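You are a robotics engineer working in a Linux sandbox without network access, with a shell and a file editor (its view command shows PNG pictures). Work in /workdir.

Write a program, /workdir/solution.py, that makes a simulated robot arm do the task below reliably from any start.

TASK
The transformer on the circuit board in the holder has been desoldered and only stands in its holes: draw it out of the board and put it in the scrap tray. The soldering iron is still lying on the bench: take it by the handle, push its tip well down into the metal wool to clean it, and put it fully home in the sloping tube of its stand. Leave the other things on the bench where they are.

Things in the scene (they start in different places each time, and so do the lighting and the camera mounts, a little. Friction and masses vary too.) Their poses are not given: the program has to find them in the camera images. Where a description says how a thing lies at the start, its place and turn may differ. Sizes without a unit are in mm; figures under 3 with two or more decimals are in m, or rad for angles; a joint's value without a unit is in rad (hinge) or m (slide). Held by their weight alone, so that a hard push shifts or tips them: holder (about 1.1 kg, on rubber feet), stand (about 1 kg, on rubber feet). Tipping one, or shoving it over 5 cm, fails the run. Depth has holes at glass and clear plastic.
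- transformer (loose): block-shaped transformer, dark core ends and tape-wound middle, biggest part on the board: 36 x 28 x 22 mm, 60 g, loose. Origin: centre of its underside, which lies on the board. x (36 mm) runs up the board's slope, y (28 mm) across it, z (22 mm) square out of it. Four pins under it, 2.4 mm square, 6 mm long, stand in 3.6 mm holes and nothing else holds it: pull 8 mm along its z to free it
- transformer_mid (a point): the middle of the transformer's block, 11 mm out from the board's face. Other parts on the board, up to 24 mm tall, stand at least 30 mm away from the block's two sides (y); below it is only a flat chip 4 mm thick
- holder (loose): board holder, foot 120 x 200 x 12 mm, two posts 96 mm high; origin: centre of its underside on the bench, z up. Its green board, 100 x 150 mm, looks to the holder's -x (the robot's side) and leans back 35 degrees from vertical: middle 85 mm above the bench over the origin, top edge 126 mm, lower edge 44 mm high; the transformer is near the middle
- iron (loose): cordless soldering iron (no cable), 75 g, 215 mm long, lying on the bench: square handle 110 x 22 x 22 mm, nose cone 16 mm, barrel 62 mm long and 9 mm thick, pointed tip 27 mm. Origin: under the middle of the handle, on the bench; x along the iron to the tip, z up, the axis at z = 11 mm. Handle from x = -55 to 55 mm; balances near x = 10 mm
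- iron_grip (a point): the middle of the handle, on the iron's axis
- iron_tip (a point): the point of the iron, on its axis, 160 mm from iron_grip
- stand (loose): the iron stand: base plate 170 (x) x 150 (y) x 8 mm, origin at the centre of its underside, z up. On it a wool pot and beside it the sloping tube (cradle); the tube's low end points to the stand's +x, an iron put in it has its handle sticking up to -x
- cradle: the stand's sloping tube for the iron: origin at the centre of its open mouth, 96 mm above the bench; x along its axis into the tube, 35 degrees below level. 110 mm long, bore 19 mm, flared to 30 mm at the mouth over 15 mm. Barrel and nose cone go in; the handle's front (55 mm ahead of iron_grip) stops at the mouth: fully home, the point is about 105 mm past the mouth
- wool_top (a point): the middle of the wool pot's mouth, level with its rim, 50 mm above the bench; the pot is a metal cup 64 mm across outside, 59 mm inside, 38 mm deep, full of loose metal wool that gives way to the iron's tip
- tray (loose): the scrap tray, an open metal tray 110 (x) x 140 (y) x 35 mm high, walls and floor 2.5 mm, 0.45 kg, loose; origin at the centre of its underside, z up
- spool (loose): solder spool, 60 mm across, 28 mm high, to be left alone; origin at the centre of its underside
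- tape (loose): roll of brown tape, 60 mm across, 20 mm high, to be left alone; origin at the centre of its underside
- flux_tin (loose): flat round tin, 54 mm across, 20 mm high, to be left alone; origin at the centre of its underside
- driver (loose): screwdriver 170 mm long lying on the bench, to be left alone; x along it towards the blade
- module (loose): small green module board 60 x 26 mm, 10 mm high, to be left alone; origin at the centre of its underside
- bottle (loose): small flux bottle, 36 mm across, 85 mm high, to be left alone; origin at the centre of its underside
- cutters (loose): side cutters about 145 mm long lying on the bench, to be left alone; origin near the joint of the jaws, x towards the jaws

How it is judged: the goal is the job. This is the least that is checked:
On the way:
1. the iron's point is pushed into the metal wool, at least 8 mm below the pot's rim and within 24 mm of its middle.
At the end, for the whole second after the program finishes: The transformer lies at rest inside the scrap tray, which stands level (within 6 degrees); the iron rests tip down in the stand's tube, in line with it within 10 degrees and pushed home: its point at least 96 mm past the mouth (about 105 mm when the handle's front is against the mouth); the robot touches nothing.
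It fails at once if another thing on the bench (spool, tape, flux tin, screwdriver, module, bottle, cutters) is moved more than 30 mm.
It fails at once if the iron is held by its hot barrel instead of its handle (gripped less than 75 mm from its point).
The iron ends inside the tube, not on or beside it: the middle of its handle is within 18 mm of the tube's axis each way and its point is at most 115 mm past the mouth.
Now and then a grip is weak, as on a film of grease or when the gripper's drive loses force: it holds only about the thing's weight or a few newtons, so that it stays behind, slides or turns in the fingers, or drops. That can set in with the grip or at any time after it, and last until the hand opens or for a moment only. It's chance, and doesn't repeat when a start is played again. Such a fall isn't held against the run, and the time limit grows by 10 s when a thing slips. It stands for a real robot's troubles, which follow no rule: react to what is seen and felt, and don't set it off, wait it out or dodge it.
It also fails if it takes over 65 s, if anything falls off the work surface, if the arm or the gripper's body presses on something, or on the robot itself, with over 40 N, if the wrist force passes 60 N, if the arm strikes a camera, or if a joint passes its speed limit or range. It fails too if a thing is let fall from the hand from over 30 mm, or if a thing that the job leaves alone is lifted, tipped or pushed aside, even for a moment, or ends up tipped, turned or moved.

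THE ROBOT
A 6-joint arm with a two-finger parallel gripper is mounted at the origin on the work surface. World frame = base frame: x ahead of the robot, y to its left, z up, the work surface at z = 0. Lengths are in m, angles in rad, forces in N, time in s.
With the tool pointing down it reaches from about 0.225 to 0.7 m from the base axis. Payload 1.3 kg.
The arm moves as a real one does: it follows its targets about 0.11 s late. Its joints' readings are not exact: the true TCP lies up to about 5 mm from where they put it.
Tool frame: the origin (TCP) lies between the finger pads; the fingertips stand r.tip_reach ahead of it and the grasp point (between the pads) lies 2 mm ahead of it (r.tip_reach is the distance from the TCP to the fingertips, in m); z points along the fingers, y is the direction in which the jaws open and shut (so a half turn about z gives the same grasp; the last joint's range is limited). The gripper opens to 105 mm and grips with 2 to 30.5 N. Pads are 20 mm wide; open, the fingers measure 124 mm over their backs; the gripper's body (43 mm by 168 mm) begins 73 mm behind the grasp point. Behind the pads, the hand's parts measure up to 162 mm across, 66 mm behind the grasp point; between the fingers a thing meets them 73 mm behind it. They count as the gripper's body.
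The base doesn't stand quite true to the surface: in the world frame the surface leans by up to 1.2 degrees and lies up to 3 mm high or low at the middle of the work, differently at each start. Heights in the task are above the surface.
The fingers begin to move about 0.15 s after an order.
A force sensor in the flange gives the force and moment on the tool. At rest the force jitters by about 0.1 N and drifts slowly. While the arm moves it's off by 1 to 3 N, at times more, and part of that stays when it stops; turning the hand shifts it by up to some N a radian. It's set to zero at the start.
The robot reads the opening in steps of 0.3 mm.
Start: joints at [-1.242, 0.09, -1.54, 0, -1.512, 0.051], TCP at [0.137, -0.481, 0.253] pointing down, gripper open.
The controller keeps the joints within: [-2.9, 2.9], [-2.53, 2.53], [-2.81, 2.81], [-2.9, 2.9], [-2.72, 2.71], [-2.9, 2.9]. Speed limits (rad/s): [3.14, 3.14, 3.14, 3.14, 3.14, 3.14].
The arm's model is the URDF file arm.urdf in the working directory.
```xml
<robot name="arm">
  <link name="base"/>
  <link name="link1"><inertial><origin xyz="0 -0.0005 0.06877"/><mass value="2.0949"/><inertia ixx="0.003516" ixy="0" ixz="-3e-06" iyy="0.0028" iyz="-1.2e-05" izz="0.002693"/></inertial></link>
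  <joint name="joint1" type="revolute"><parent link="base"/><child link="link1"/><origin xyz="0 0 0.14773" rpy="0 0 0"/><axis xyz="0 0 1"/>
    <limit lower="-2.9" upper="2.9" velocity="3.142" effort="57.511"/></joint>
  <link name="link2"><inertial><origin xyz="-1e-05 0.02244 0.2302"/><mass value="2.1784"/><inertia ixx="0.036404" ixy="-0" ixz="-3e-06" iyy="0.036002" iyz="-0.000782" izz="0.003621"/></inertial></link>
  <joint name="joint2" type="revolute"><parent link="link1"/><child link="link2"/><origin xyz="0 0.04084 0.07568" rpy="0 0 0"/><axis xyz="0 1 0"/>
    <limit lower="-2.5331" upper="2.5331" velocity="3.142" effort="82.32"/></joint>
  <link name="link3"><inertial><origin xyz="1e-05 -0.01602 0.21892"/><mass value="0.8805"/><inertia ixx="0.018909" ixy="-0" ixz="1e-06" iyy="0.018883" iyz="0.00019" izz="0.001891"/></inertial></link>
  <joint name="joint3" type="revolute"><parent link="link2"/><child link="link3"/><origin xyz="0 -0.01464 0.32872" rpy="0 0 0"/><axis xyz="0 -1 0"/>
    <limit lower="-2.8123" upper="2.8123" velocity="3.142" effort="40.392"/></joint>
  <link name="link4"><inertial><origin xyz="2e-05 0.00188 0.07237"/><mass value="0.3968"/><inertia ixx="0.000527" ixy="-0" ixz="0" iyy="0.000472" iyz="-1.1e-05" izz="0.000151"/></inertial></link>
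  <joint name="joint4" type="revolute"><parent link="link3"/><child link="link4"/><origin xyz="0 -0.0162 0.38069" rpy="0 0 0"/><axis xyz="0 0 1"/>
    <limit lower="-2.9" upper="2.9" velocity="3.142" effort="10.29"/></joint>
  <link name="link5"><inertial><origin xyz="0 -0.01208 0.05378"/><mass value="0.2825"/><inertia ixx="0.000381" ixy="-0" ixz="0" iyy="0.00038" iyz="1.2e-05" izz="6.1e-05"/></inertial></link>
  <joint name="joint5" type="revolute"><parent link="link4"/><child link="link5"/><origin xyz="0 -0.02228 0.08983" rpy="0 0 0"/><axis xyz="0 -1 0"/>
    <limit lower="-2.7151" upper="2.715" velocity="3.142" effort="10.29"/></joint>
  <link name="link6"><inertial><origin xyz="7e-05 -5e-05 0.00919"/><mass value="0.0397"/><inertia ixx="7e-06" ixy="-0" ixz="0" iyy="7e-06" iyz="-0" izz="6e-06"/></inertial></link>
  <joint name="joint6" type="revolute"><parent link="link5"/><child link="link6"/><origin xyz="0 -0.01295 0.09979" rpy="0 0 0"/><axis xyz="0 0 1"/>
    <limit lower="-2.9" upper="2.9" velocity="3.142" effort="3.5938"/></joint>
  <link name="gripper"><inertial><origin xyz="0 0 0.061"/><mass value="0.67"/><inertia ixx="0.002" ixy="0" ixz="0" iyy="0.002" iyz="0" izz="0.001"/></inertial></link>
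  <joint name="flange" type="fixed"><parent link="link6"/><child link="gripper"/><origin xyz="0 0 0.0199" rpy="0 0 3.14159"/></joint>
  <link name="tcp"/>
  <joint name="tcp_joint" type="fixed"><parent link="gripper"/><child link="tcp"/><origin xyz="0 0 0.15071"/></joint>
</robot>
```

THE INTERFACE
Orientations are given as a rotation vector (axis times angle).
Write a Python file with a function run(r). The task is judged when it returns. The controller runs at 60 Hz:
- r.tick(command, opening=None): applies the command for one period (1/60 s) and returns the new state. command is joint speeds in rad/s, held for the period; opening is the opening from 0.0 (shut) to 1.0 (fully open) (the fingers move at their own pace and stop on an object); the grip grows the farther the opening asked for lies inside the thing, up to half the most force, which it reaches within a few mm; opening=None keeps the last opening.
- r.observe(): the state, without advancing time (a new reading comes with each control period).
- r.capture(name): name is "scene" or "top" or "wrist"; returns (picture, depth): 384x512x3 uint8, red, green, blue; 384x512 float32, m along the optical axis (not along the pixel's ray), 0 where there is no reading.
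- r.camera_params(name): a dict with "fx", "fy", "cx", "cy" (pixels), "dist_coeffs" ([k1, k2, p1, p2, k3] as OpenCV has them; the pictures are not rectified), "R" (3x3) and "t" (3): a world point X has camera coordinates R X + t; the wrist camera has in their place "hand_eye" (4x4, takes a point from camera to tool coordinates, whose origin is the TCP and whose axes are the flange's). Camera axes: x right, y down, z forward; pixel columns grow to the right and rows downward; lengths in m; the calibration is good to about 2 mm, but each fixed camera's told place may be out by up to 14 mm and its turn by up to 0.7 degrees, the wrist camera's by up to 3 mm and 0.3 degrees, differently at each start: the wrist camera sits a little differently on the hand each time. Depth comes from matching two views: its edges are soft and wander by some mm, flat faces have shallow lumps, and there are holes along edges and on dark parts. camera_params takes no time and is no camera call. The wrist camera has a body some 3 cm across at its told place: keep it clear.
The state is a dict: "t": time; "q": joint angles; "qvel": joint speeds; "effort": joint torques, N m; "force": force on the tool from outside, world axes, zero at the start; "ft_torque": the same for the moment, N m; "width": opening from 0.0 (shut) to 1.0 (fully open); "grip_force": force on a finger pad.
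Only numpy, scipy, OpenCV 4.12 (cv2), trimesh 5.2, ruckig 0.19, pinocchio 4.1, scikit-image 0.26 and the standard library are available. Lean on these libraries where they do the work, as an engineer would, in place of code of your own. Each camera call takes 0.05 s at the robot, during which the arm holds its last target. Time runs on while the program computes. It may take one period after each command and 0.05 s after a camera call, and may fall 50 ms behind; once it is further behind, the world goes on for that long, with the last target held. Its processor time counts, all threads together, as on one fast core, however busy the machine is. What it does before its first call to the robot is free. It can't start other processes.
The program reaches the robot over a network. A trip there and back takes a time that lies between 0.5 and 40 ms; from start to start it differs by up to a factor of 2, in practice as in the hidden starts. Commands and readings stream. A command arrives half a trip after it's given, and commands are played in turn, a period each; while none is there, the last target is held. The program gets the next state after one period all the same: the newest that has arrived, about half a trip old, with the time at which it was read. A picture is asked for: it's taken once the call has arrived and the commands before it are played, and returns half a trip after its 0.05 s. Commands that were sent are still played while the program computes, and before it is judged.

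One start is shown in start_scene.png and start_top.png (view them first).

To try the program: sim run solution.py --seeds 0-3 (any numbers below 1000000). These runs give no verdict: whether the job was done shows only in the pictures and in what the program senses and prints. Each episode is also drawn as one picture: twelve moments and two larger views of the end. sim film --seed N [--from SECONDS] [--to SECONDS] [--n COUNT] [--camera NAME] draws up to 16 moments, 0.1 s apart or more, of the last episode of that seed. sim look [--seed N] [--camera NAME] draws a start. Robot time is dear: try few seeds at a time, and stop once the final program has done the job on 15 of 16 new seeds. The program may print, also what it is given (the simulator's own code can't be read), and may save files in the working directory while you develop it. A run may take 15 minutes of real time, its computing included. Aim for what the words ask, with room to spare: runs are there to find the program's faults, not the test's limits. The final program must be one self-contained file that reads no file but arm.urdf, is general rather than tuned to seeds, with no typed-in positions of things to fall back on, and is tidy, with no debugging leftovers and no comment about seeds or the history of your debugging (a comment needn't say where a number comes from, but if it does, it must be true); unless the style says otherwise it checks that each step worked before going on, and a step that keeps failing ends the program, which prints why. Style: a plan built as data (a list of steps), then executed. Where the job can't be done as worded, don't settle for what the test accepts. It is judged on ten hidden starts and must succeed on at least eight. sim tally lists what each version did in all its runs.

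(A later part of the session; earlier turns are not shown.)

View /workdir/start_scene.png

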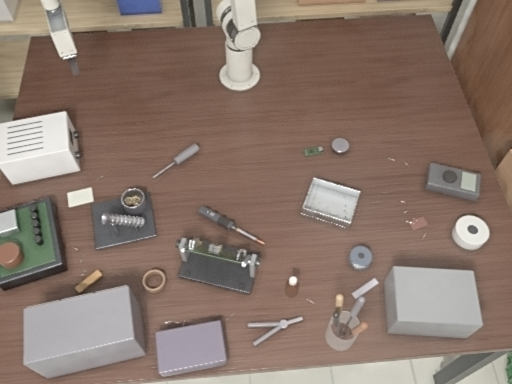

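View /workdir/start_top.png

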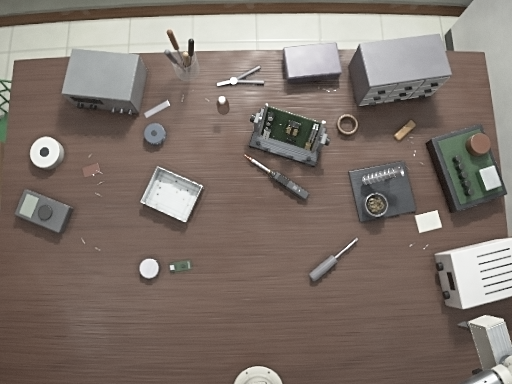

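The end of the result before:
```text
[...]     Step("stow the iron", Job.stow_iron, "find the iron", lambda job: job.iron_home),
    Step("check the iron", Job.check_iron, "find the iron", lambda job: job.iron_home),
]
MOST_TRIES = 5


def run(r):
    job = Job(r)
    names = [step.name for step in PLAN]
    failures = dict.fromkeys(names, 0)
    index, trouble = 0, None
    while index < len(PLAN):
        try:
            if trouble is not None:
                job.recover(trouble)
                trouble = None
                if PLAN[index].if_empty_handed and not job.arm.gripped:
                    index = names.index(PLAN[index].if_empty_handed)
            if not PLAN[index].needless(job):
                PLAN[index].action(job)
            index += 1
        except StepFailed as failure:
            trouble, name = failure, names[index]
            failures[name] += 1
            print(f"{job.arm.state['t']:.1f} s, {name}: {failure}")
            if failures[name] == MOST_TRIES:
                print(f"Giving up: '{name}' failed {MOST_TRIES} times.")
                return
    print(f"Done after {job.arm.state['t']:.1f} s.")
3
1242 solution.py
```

```bash
cd /workdir; sed -n '1,/^# -* motion/p' solution.py
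```

```text
"""Put the desoldered transformer in the scrap tray, then clean the soldering iron and stow it in its stand.

The overhead camera finds things roughly, the wrist camera measures them closely, and moves that end in
contact are watched with the force sensor. The job itself is the list PLAN at the end of this file.
Poses are 4x4 matrices; lengths are in m.
"""
import itertools
import os
from dataclasses import dataclass
from typing import Callable

import cv2
import numpy as np
import pinocchio as pin
import ruckig
from scipy import ndimage, optimize
from scipy.spatial.transform import Rotation

cv2.setNumThreads(1)
rad, inv, norm = np.radians, np.linalg.inv, np.linalg.norm

DT = 1 / 60
AHEAD, LEFT, UP = np.eye(3)


class StepFailed(Exception):
    """A step did not do what it should; the message says what was noticed."""


class BadGrip(StepFailed):
    """The thing is still between the fingers, but has to be gripped afresh."""


# ---------------------------------------------------------------------------------------------- poses

def pose(R=np.eye(3), p=(0, 0, 0)):
    T = np.eye(4)
    T[:3, :3], T[:3, 3] = R, p
    return T


def shift(x=0.0, y=0.0, z=0.0):
    return pose(p=(x, y, z))


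def turn(axis, angle):
    return pose(Rotation.from_euler(axis, angle).as_matrix())


def moved(T, offset):
    return pose(T[:3, :3], T[:3, 3] + offset)


def frame(origin, z, x):
    """The pose with the given z axis and with its x axis as near to `x` as can be."""
    z = z / norm(z)
    x = x - z * (x @ z)
    x = x / norm(x)
    return pose(np.column_stack([x, np.cross(z, x), z]), origin)


def apply(T, points):
    return np.asarray(points) @ T[:3, :3].T + T[:3, 3]


def heading(T):
    return np.arctan2(T[1, 0], T[0, 0])


def angle_between(a, b):
    return np.arccos(np.clip(a @ b, -1, 1))


def grid(*axes):
    return np.stack(np.meshgrid(*axes, indexing="ij"), -1).reshape(-1, len(axes))


def span(half, count):
    return np.linspace(-half, half, count)


# ------------------------------------------------------------------------------------ shapes of things

MAX_OPENING = 0.105
FINGERTIP, PAD_HALF_WIDTH, PAD_HEEL = 0.014, 0.010, -0.033     # in the tool frame
TIP_GAP = 0.0035                                               # left under the fingertips at a grasp

BOARD = shift(z=0.085) @ turn("y", -rad(55))                   # in the holder's frame; z out of the board
BLOCK = np.array([0.036, 0.028, 0.022])
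PIN_LENGTH = 0.006
TRAY_INSIDE, TRAY_FLOOR = np.array([0.0525, 0.0675]), 0.0025   # half sizes; floor thickness

# The iron's frame here lies on its axis in the middle of the handle, x towards the point.
IRON_POINT, HANDLE_HALF, HANDLE_RADIUS, IRON_BALANCE = 0.160, 0.055, 0.011, 0.010
IRON_PROFILE = [-HANDLE_HALF, HANDLE_HALF, 0.071, 0.133, IRON_POINT], [0.011, 0.011, 0.0045, 0.0045, 0.0]

# Colour changes along the iron's top, measured in wrist camera pictures: place, and how the logarithms of
# red, green and blue change there towards the point.
BRIGHTER, WARMER = np.ones(3) / 3, np.array([1.0, 0.0, -1.0])
IRON_MARKS = [(-0.0273, BRIGHTER), (-0.0233, -BRIGHTER),               # lamp
              (-0.0177, BRIGHTER), (-0.0055, -BRIGHTER),               # display
              (0.012, -BRIGHTER), (0.045, BRIGHTER),                   # rubber sleeve
              (0.071, BRIGHTER), (0.071, WARMER), (0.0775, -WARMER),   # brass ring
              (0.133, WARMER)]                                         # copper tip

# Where the pot and the tube sit on the stand's plate was measured in wrist camera pictures.
WOOL_TOP, POT_RADIUS = np.array([0.038, 0.037, 0.050]), 0.031
CRADLE = shift(-0.0345, -0.036, 0.096) @ turn("y", rad(35))
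# The iron goes in a little high and point up, as it will rest: its handle's lower corners then sit in the flare.
SEAT = CRADLE @ shift(z=0.0015) @ turn("y", -rad(2.5))
HOME_DEPTH = IRON_POINT - HANDLE_HALF
WOOL_DEPTH = 0.024


def box(x, y, x0, x1, half):
    return (x > x0) & (x < x1) & (np.abs(y) < half)


def draw_holder(x, y):
    height = np.where(box(x, y, -0.012, 0.012, 0.105), 0.09, 0.012 * box(x, y, -0.06, 0.06, 0.1))
    return {"height": np.where(box(x, y, -0.032, 0.03, 0.08), np.minimum(0.095 + 1.2 * x, 0.12), height),
            "green": 0.7 * box(x, y, -0.03, 0.035, 0.065)}


def draw_stand(x, y):
    height = np.where(np.hypot(x - WOOL_TOP[0], y - WOOL_TOP[1]) < 0.032, 0.045, 0.008 * box(x, y, -0.085, 0.085, 0.075))
    return {"height": np.where(box(x, y - CRADLE[1, 3], -0.045, 0.06, 0.013), np.minimum(0.082 - 0.7 * x, 0.095), height)}


def draw_tray(x, y):
    walls = box(x, y, -0.059, 0.059, 0.074) & ~box(x, y, -0.049, 0.049, 0.064)
    return {"height": 0.015 * walls, "grey": box(x, y, -0.055, 0.055, 0.07)}


def draw_iron(x, y):
    handle, barrel = box(x, y, -0.055, 0.06, 0.011), box(x, y, 0.06, 0.14, 0.005)
    return {"height": 0.018 * handle + 0.009 * barrel, "grey": handle | barrel,
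            "dark": 0.5 * handle + 0.4 * box(x, y, 0.012, 0.07, 0.01)}


@dataclass
class Outline:
    """How a thing looks from above, and the turns in which it is looked for."""
    name: str
    draw: Callable
    window: tuple          # least x, greatest x, half width
    turns: np.ndarray


HOLDER = Outline("holder", draw_holder, (-0.07, 0.07, 0.115), rad(np.arange(-80, 81, 10)))
STAND = Outline("stand", draw_stand, (-0.09, 0.09, 0.08), rad(np.arange(0, 360, 12)))
TRAY = Outline("tray", draw_tray, (-0.072, 0.072, 0.087), rad(np.arange(0, 180, 10)))
IRON = Outline("iron", draw_iron, (-0.07, 0.165, 0.028), rad(np.arange(0, 360, 6)))


def stand_distance(p):
    """Distance of points, given in the stand's frame, from the wall of its tube or pot."""
    t = apply(inv(CRADLE), p)
    tube = np.hypot(np.hypot(t[:, 1], t[:, 2]) - np.interp(t[:, 0], [0, 0.015], [0.016, 0.011]),
                    t[:, 0] - np.clip(t[:, 0], 0, 0.11))
    w = p - WOOL_TOP
    return np.minimum(tube, np.hypot(np.hypot(w[:, 0], w[:, 1]) - POT_RADIUS, np.maximum(w[:, 2], 0)))


def hand_points(opening):
    """Points on the fingers, and on a hull some 10 mm outside the hand's body and camera."""
    sides = opening / 2 + np.array([0.001, 0.009])
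    fingers = grid(span(PAD_HALF_WIDTH, 3), np.concatenate([sides, -sides]), np.linspace(FINGERTIP, -0.05, 6))
    body = grid(span(0.03, 5), span(0.092, 13), [-0.056, -0.08, -0.11, -0.15])
    camera = grid([0.045, 0.07, 0.095], span(0.028, 4), [-0.108, -0.13, -0.155])
    return np.vstack([fingers, body, camera])


IRON_HULL = grid(np.linspace(-HANDLE_HALF, IRON_POINT, 22), span(0.008, 2), span(0.008, 2))
BLOCK_HULL = grid(span(0.018, 4), span(0.018, 4), [0.0, 0.03])


# ------------------------------------------------------------------------------------------ perception

class Lens:
    def __init__(self, params):
        self.K = np.array([[params["fx"], 0, params["cx"]], [0, params["fy"], params["cy"]], [0, 0, 1]])
        self.distortion = np.asarray(params["dist_coeffs"], float)
        pixels = np.dstack(np.meshgrid(np.arange(512.0), np.arange(384.0)))
        flat = cv2.undistortPoints(pixels.reshape(-1, 1, 2), self.K, self.distortion).reshape(pixels.shape)
        self.rays = np.dstack([flat, np.ones(flat.shape[:2])]).astype(np.float32)


class View:
    """A picture with depth, taken from the camera pose T; `tool` is the tool's pose for a wrist picture."""

    def __init__(self, lens, T, rgb, depth, tool=None):
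        self.lens, self.T, self.rgb, self.depth, self.tool = lens, T, rgb, depth, tool
        self.scene = depth > 0
        if tool is not None:
            p = self.points(tool)
            hand = self.scene & (p[..., 2] < 0.025) & (np.abs(p[..., 0]) < 0.03) & (np.abs(p[..., 1]) < 0.09)
            self.scene &= cv2.dilate(hand.astype(np.uint8), np.ones((11, 11), np.uint8)) == 0

    def points(self, origin=np.eye(4)):
        """Every pixel's point in the given frame."""
        return cv2.transform(self.lens.rays * self.depth[..., None], (inv(origin) @ self.T)[:3].astype(np.float32))

    def blank(self, mask):
        """Treat the depth of these pixels as unknown."""
        self.depth = np.where(mask, np.float32(0), self.depth)

    def sample(self, image, points, interpolation):
        """The image's values at points given in the camera's frame; zero outside the picture."""
        z = np.maximum(points[..., 2], 1e-3)
        x, y = points[..., 0] / z, points[..., 1] / z
        radial = 1 + self.lens.distortion[0] * np.minimum(x * x + y * y, 2)
        (fx, _, cx), (_, fy, cy) = self.lens.K[:2].tolist()
        u, v = (np.float32(a).reshape(len(z), -1) for a in (fx * x * radial + cx, fy * y * radial + cy))
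        return cv2.remap(image, u, v, interpolation).reshape(z.shape + image.shape[2:])

    def depth_beyond(self, points):
        """How far behind each point, given in the camera's frame, the seen surface lies; NaN if unknown."""
        seen = self.sample(self.depth, points, cv2.INTER_NEAREST)
        return np.where(seen > 0, seen - points[..., 2], np.nan)


def mount_error(view):
    """How far from their true place the open fingers appear in a wrist picture."""
    p = view.points(view.tool)[view.depth > 0]
    p = p[(np.abs(p[:, 0]) < 0.016) & (np.abs(p[:, 2] + 0.02) < 0.025) & (np.abs(np.abs(p[:, 1]) - 0.055) < 0.015)]
    pad = p[:, 2] > -0.027
    faces = [np.median(p[pad & (np.abs(p[:, 0]) < 0.005) & (side * p[:, 1] > 0), 1]) for side in (-1, 1)]
    y = np.mean(faces)
    behind_face = np.abs(p[:, 1] - y) - np.ptp(faces) / 2
    x = np.median(p[pad & (np.abs(behind_face - 0.004) < 0.002) & (p[:, 0] > 0.003), 0])
    heel = (np.abs(behind_face - 0.0013) < 0.0005) & (np.abs(p[:, 0] - x + 0.009) < 0.005)
    z = np.median(p[heel & (np.abs(p[:, 2] - PAD_HEEL) < 0.006), 2])
    return np.clip(np.nan_to_num([x - PAD_HALF_WIDTH, y, z - PAD_HEEL]), -0.006, 0.006)


def fit_plane(points, bands):
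    """The frame on the plane that holds most points, with its origin above or below the points' origin."""
    A = np.column_stack([points[:, :2], np.ones(len(points))])
    c = np.array([0, 0, np.median(points[:, 2])])
    for band in bands:
        near = np.abs(A @ c - points[:, 2]) < band
        c = np.linalg.lstsq(A[near], points[near, 2], rcond=None)[0]
    return frame(c[2] * UP, np.array([-c[0], -c[1], 1]), AHEAD)


def correlate(image, template):
    """Normalised correlation that falls to zero where the image has far less contrast than the template."""
    score = cv2.matchTemplate(image, template - template.mean(), cv2.TM_CCORR) / template.size
    mean, square = (cv2.blur(a, template.shape[::-1], anchor=(0, 0))[:score.shape[0], :score.shape[1]]
                    for a in (image, image * image))
    return score / np.sqrt(template.var() * np.maximum(square - mean * mean, 0.25 * template.var()))


class BenchMap:
    """The bench from straight above as one picture shows it: height, and colours that are unlike wood."""
    CELL = 0.004
    LOW, HIGH = np.array([0.1, -0.64]), np.array([0.92, 0.64])
    SHAPE = tuple(np.round((HIGH - LOW) / CELL).astype(int))
    PLACES = LOW + CELL * np.indices(SHAPE).transpose(1, 2, 0)

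    def __init__(self, view):
        p = view.points()[::3, ::3][view.scene[::3, ::3]]
        p = p[(p[:, 0] > 0.1) & (p[:, 0] < 0.8) & (np.abs(p[:, 1]) < 0.6) & (np.abs(p[:, 2]) < 0.05)]
        self.plane = fit_plane(p, (0.02, 0.008, 0.005, 0.004, 0.003))
        p = view.points(self.plane)
        arm = cv2.dilate(np.uint8((view.depth > 0) & (p[..., 2] > 0.2)), np.ones((21, 21), np.uint8)) > 0
        p, rgb = p[view.scene & ~arm], view.rgb[view.scene & ~arm]
        cells, inside = self.cells(p)
        keep = np.flatnonzero(inside & (p[:, 2] > -0.02))
        keep = keep[np.argsort(p[keep, 2])]
        source = np.full(self.SHAPE, -1)
        source[cells[0][keep], cells[1][keep]] = keep
        gap, nearest = ndimage.distance_transform_edt(source < 0, return_indices=True)
        source = source[tuple(nearest)]
        self.seen = gap < 2
        red, green, blue = np.float32(rgb[source]).transpose(2, 0, 1) + 1
        grey = np.clip(1 - 5 * (red - blue) / red, 0, 1)
        surroundings = cv2.medianBlur(np.uint8(red - 1), 25) + 1.0
        layers = {"height": p[source, 2], "grey": grey, "green": np.clip(5 * (green - red) / green, 0, 1),
                  "dark": grey * np.clip(2.5 * (1.05 - red / surroundings), 0, 1)}
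        self.layers = {name: np.float32(layer * (gap < 6)) for name, layer in layers.items()}
        self.height = self.layers["height"].copy()

    def cells(self, points):
        index = np.round((points[..., :2] - self.LOW) / self.CELL).astype(int)
        clipped = np.clip(index, 0, np.array(self.SHAPE) - 1)
        return (clipped[..., 0], clipped[..., 1]), (index == clipped).all(-1)

    def covered_by(self, outline, T):
        x, y = ((self.PLACES - T[:2, 3]) @ T[:2, :2]).transpose(2, 0, 1)
        return box(x, y, *outline.window)

    def find(self, outline, near=None):
        """The pose at which the outline fits best, anywhere on the map or about the pose `near`.

        What is found is blanked out, so that it cannot disturb the search for smaller things.
        """
        if near is None:
            starts = self._sweep(outline, outline.turns, (self.LOW + self.HIGH) / 2, 0.62, 2 * self.CELL)[:10]
        else:
            starts = [(0, near[:2, 3], heading(near))]
        radius = np.abs(outline.window).max() + 0.05
        fits = [self._sweep(outline, yaw + rad(np.arange(-10, 11, 2)), place, radius, self.CELL)[0] for _, place, yaw in starts]
        score, place, yaw = max(fits, key=lambda fit: fit[0])
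        if score < 0.55:
            raise StepFailed(f"the {outline.name} is not to be seen (best match {score:.2f})")
        T = self.plane @ shift(*place) @ turn("z", yaw)
        for layer in self.layers.values():
            layer[self.covered_by(outline, T)] = 0
        return T

    def _sweep(self, outline, yaws, centre, radius, cell):
        """The best (score, place, yaw) at each yaw within `radius` of the centre, the best of all first."""
        x0, x1, half = outline.window
        x, y = np.meshgrid(np.arange(x0, x1, cell / 4), np.arange(-half, half, cell / 4), indexing="ij")
        templates = {name: ndimage.gaussian_filter(np.float32(layer), 4)[::4, ::4].copy()
                     for name, layer in outline.draw(x, y).items()}
        layers = {name: cv2.GaussianBlur(self.layers[name], (0, 0), cell / self.CELL / 2) for name in templates}
        size, results = (int(2 * radius / cell),) * 2, []
        for yaw in yaws:
            R = turn("z", yaw)[:2, :2]
            corner = centre - R @ [radius, radius]
            to_map = (np.column_stack([R[:, ::-1] * cell, corner - self.LOW]) / self.CELL)[::-1]
            score = sum(correlate(cv2.warpAffine(layers[name], to_map, size, flags=cv2.INTER_LINEAR | cv2.WARP_INVERSE_MAP),
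                                  template) for name, template in templates.items()) / len(templates)
            best = np.unravel_index(score.argmax(), score.shape)
            results.append((score[best], corner + R @ (np.array(best) * cell - [x0, -half]), yaw))
        return sorted(results, key=lambda result: -result[0])


class Terrain:
    """What stands on the bench, for keeping clear of it: the overhead map, bettered by the last close look."""

    def __init__(self, overview):
        self.overview, self.plane, self.offset = overview, np.eye(4), np.zeros(2)
        self.rough = ndimage.median_filter(overview.height, 3)
        self.tops = ndimage.maximum_filter(self.rough, 7)

    def update(self, close, offset=None):
        """Take in a wrist camera map; `offset` is where that shows a thing less where the overview did."""
        self.plane = close.plane
        self.offset = self.offset if offset is None else offset
        self.tops = np.where(close.seen, ndimage.maximum_filter(close.height, 3), self.rough_tops())
        self.tops[self.tops < 0.005] = 0

    def rough_tops(self):
        return ndimage.maximum_filter(ndimage.shift(self.rough, self.offset / BenchMap.CELL, order=0), 5)

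    def forget(self, outline, T):
        """Take a low thing that is going to be moved out of the overhead map."""
        self.rough[self.overview.covered_by(outline, T) & (self.rough < 0.03)] = 0

    def risen_places(self, now):
        """Up to three places where a later overhead map is clearly higher than the first, the clearest first."""
        risen = np.clip(ndimage.median_filter(now.height, 3) - ndimage.maximum_filter(self.rough, 3), -0.002, 0.025)
        risen[ndimage.maximum_filter(now.height, 5) > 0.15] = 0
        in_reach = np.abs(norm(BenchMap.PLACES, axis=-1) - 0.5) < 0.3
        risen = ndimage.gaussian_filter(risen * now.seen * in_reach, 2.5)
        places = []
        while len(places) < 3 and risen.max() > 0.002:
            place = BenchMap.PLACES[np.unravel_index(risen.argmax(), risen.shape)]
            risen[norm(BenchMap.PLACES - place, axis=-1) < 0.07] = 0
            places.append(np.append(place + self.offset, 0.02))
        return places

    def headroom(self, poses, points):
        """For each pose, the least height of the points that it carries above what stands below them."""
        p = np.array([apply(inv(self.plane) @ T, points) for T in poses])
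        return (p[..., 2] - self.tops[self.overview.cells(p)[0]]).min(1)


def blobs(mask, points, least):
    """The points of each connected patch of the mask that has at least `least` pixels."""
    mask = cv2.morphologyEx(mask.astype(np.uint8), cv2.MORPH_OPEN, np.ones((2, 2), np.uint8)) & mask
    count, labels, stats, _ = cv2.connectedComponentsWithStats(mask)
    return [points[labels == i] for i in range(1, count) if stats[i, cv2.CC_STAT_AREA] >= least]


def measure_mounted_block(view, holder):
    """The transformer's pose on the board, or None if it is not there."""
    board = holder @ BOARD
    p = view.points(board)
    green = view.rgb[..., 1] > view.rgb[..., 0].astype(int) + 4
    face = p[view.scene & green & (np.abs(p) < [0.075, 0.1, 0.045]).all(-1)]
    if len(face) < 1000:
        raise StepFailed("the board is not to be seen")
    board = board @ fit_plane(face, (0.01, 0.004, 0.002, 0.0015))
    board = frame(board[:3, 3], board[:3, 2], UP)
    p = view.points(board)
    raised = view.scene & (np.abs(p - [0, 0, 0.026]) < [0.06, 0.06, 0.01]).all(-1)
    for blob in sorted(blobs(raised, p, 300), key=len, reverse=True):
        low, high = np.percentile(blob[:, :2], [3, 97], axis=0)
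        if (np.abs(high - low - BLOCK[:2] + 0.002) < [0.009, 0.006]).all():
            return board @ shift(*(low + high) / 2)
    return None


def measure_loose_block(view, plane, near, radius):
    """A block lying within `radius` of the point `near`: the pose of the middle of its top and its two sides' lengths."""
    p = view.points(plane)
    around = view.scene & (norm(p[..., :2] - apply(inv(plane), near)[:2], axis=-1) < radius + 0.03)
    found = []
    for level in np.arange(0.016, 0.07, 0.006):
        for blob in blobs(around & (p[..., 2] > level), p, 250):
            top = np.percentile(blob[:, 2], 70)
            centre, sides, yaw = cv2.minAreaRect(blob[blob[:, 2] > top - 0.01, :2])
            T = plane @ shift(*centre, top) @ turn("z", rad(yaw))
            away = norm(T[:2, 3] - near[:2])
            if 0.018 < min(sides) < 0.036 and 0.024 < max(sides) < 0.046 and away < radius:
                found.append((T, np.array(sides)))
        if found:
            return min(found, key=lambda block: norm(block[0][:2, 3] - near[:2]))
    return None


def measure_stand(view, guess):
    p = view.points(guess)[view.scene]
    p = p[(p[:, 2] > 0.036) & (p[:, 2] < 0.12)]
    p = p[(stand_distance(p) < 0.012) & (norm(p[:, :2] - WOOL_TOP[:2], axis=1) > 0.024)][::2]
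    if len(p) < 300:
        raise StepFailed("the stand's tube and pot are not to be seen")

    def correction(v):
        return shift(v[0], v[1]) @ turn("z", 10 * v[2])

    v = np.zeros(3)
    for scale in (0.003, 0.001):
        v = optimize.least_squares(lambda v: stand_distance(apply(inv(correction(v)), p)), v,
                                   loss="cauchy", f_scale=scale, x_scale=0.001, max_nfev=25).x
    if np.median(stand_distance(apply(inv(correction(v)), p))) > 0.0025:
        raise StepFailed("the stand does not fit its picture")
    return guess @ correction(v)


def iron_skin(step):
    """Points on the iron's upper side, and points just around it, where nothing should be."""
    x = np.arange(-HANDLE_HALF + 0.002, 0.135, step)
    radius = np.interp(x, *IRON_PROFILE)
    on = [np.column_stack([x, 0 * x, radius])]
    on += [np.column_stack([x, 0 * x + y, radius])[x < HANDLE_HALF] for y in (-0.007, 0.007)]
    beside = [np.column_stack([x, side * (radius + 0.005), radius])[::2] for side in (-1, 1)]
    behind = grid([-HANDLE_HALF - 0.003, -HANDLE_HALF - 0.006], span(0.005, 2), [HANDLE_RADIUS])
    return np.vstack(on), np.vstack(beside + [behind])


def best_iron_pose(view, guess, changes, tolerance, step):
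    """Of the changes to a pose (x, y, z, pitch, yaw), the one that best explains the depth picture.

    Also returns the length of skin that was seen where it should be, less that which was seen through.
    """
    on, around = iron_skin(step)
    R = Rotation.from_euler("yz", changes[:, 3:]).as_matrix()
    offsets = np.einsum("nij,nj->ni", R, changes[:, :3] - IRON_BALANCE * AHEAD) + IRON_BALANCE * AHEAD
    camera = inv(view.T) @ guess
    points = np.float32(np.vstack([on, around])) @ np.float32(camera[:3, :3] @ R).transpose(0, 2, 1)
    beyond = view.depth_beyond(points + np.float32(apply(camera, offsets))[:, None]) / tolerance
    hits = np.nan_to_num(np.exp(-beyond ** 2))
    support = hits[:, :len(on)].sum(1) - (beyond[:, :len(on)] > 2.5).sum(1)
    best = np.argmax(support - hits[:, len(on):].sum(1))
    return guess @ pose(R[best], offsets[best]), support[best] * step


def slide_to_marks(view, T, slides):
    """The iron's pose after the slide along its axis that best fits its marks and its butt; and a count of the marks."""
    camera = inv(view.T) @ T
    places, colours = map(np.array, zip(*IRON_MARKS))
    points = grid(slides, places, [-0.0028, -0.0018, -0.0008, 0.0008, 0.0018, 0.0028], span(0.001, 2))
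    points = np.column_stack([points[:, :3].sum(1), points[:, 3], np.interp(points[:, 1], *IRON_PROFILE)])
    points = apply(camera, points).reshape(len(slides), len(places), 2, 6, 3)
    seen = np.log(np.median(view.sample(view.rgb, points, cv2.INTER_LINEAR), axis=3) + 8)
    change = ((seen[:, :, 1] - seen[:, :, 0]) * colours).sum(-1)
    in_sight = (np.abs(view.depth_beyond(points)) < 0.004).any(3).all(2)
    edges = np.tanh(change / 0.2) * in_sight
    # The lamp and the display are on one face only, so each counts only when both of its edges show.
    score = 2 * edges[:, :4].reshape(-1, 2, 2).min(2).clip(0).sum(1) + edges[:, 4:].sum(1)

    points = grid(slides, [-1, 1], np.arange(0.003, 0.02, 0.002))
    points = np.outer(points[:, 0] + points[:, 1] * points[:, 2] - HANDLE_HALF, AHEAD) + HANDLE_RADIUS * UP
    beyond = view.depth_beyond(apply(camera, points).reshape(len(slides), 2, -1, 3))
    score -= 0.3 * ((np.abs(beyond[:, 0]) < 0.003).sum(1) + (beyond[:, 1] > 0.005).sum(1))
    score = ndimage.gaussian_filter1d(score, 2.0)
    return T @ shift(x=slides[score.argmax()]), score.max()


def fit_iron(view, guess, freedom):
    """The iron's best pose within `freedom` (x, y, z, pitch, yaw) of a guess, and how well it is borne out.

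    Depth gives the iron's line well but its place along that line poorly, so colour is used for that.
    """
    spacing = np.array([0.006, 0.004, 0.004, 0.06, 0.05])
    changes = grid(*[span(f, 2 * int(np.ceil(f / s)) + 1) for f, s in zip(freedom, spacing)])
    T, support = best_iron_pose(view, guess, changes, 0.004, 0.008)
    steps = grid(*[span(s, 3) if f else [0] for f, s in zip(freedom, spacing)])
    for scale, tolerance in ((0.5, 0.003), (0.5, 0.002), (0.25, 0.002)):
        T, support = best_iron_pose(view, T, scale * steps, tolerance, 0.002)
    slid, marks = slide_to_marks(view, T, np.arange(-freedom[0], freedom[0], 0.0004) + (inv(T) @ guess)[0, 3])
    if marks > 0.8:
        T, steps = slid, steps[steps[:, 0] == 0]
    for scale in (0.25, 0.12, 0.06):
        T, support = best_iron_pose(view, T, scale * steps, 0.002, 0.002)
    return T, support + 0.01 * marks


def measure_iron(view, guess, freedom):
    T, support = fit_iron(view, guess, freedom)
    return T if support > 0.13 else None


def measure_lying_iron(view, close, background, near):
    """The iron, whichever way it points or slopes, among the points that stand above the `background` heights."""
    p = view.points(close.plane)[::2, ::2][view.scene[::2, ::2]]
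    cells = close.cells(p)[0]
    new = (p[:, 2] > background[cells] + 0.008) & (p[:, 2] > close.height[cells] - 0.004)
    p = apply(close.plane, p[new & (norm(p[:, :2] - near[:2], axis=1) < 0.11)])
    for _ in range(3):
        if len(p) < 100:
            break
        a, b = np.random.default_rng(0).choice(p, (2, 150))
        lengths = norm(b - a, axis=1, keepdims=True)
        on_lines = (norm(np.cross(p - a[:, None], (b - a)[:, None]), axis=-1) < 0.013 * lengths) & (lengths > 0.02)
        on_line = on_lines[on_lines.sum(1).argmax()]
        if on_line.sum() < 60:
            break
        middle = np.median(p[on_line], axis=0)
        axis = np.linalg.svd(p[on_line] - middle, full_matrices=False)[2][0]
        guesses = [frame(middle, UP - axis * axis[2], way * axis) @ shift(x=-0.01, z=-0.01) for way in (1, -1)]
        T, support = max((fit_iron(view, guess, (0.054, 0.004, 0.004, 0.18, 0.1)) for guess in guesses),
                         key=lambda fit: fit[1])
        if support > 0.25:
            return T
        p = p[~on_line]
    return None


# ---------------------------------------------------------------------------------------------- motion
```

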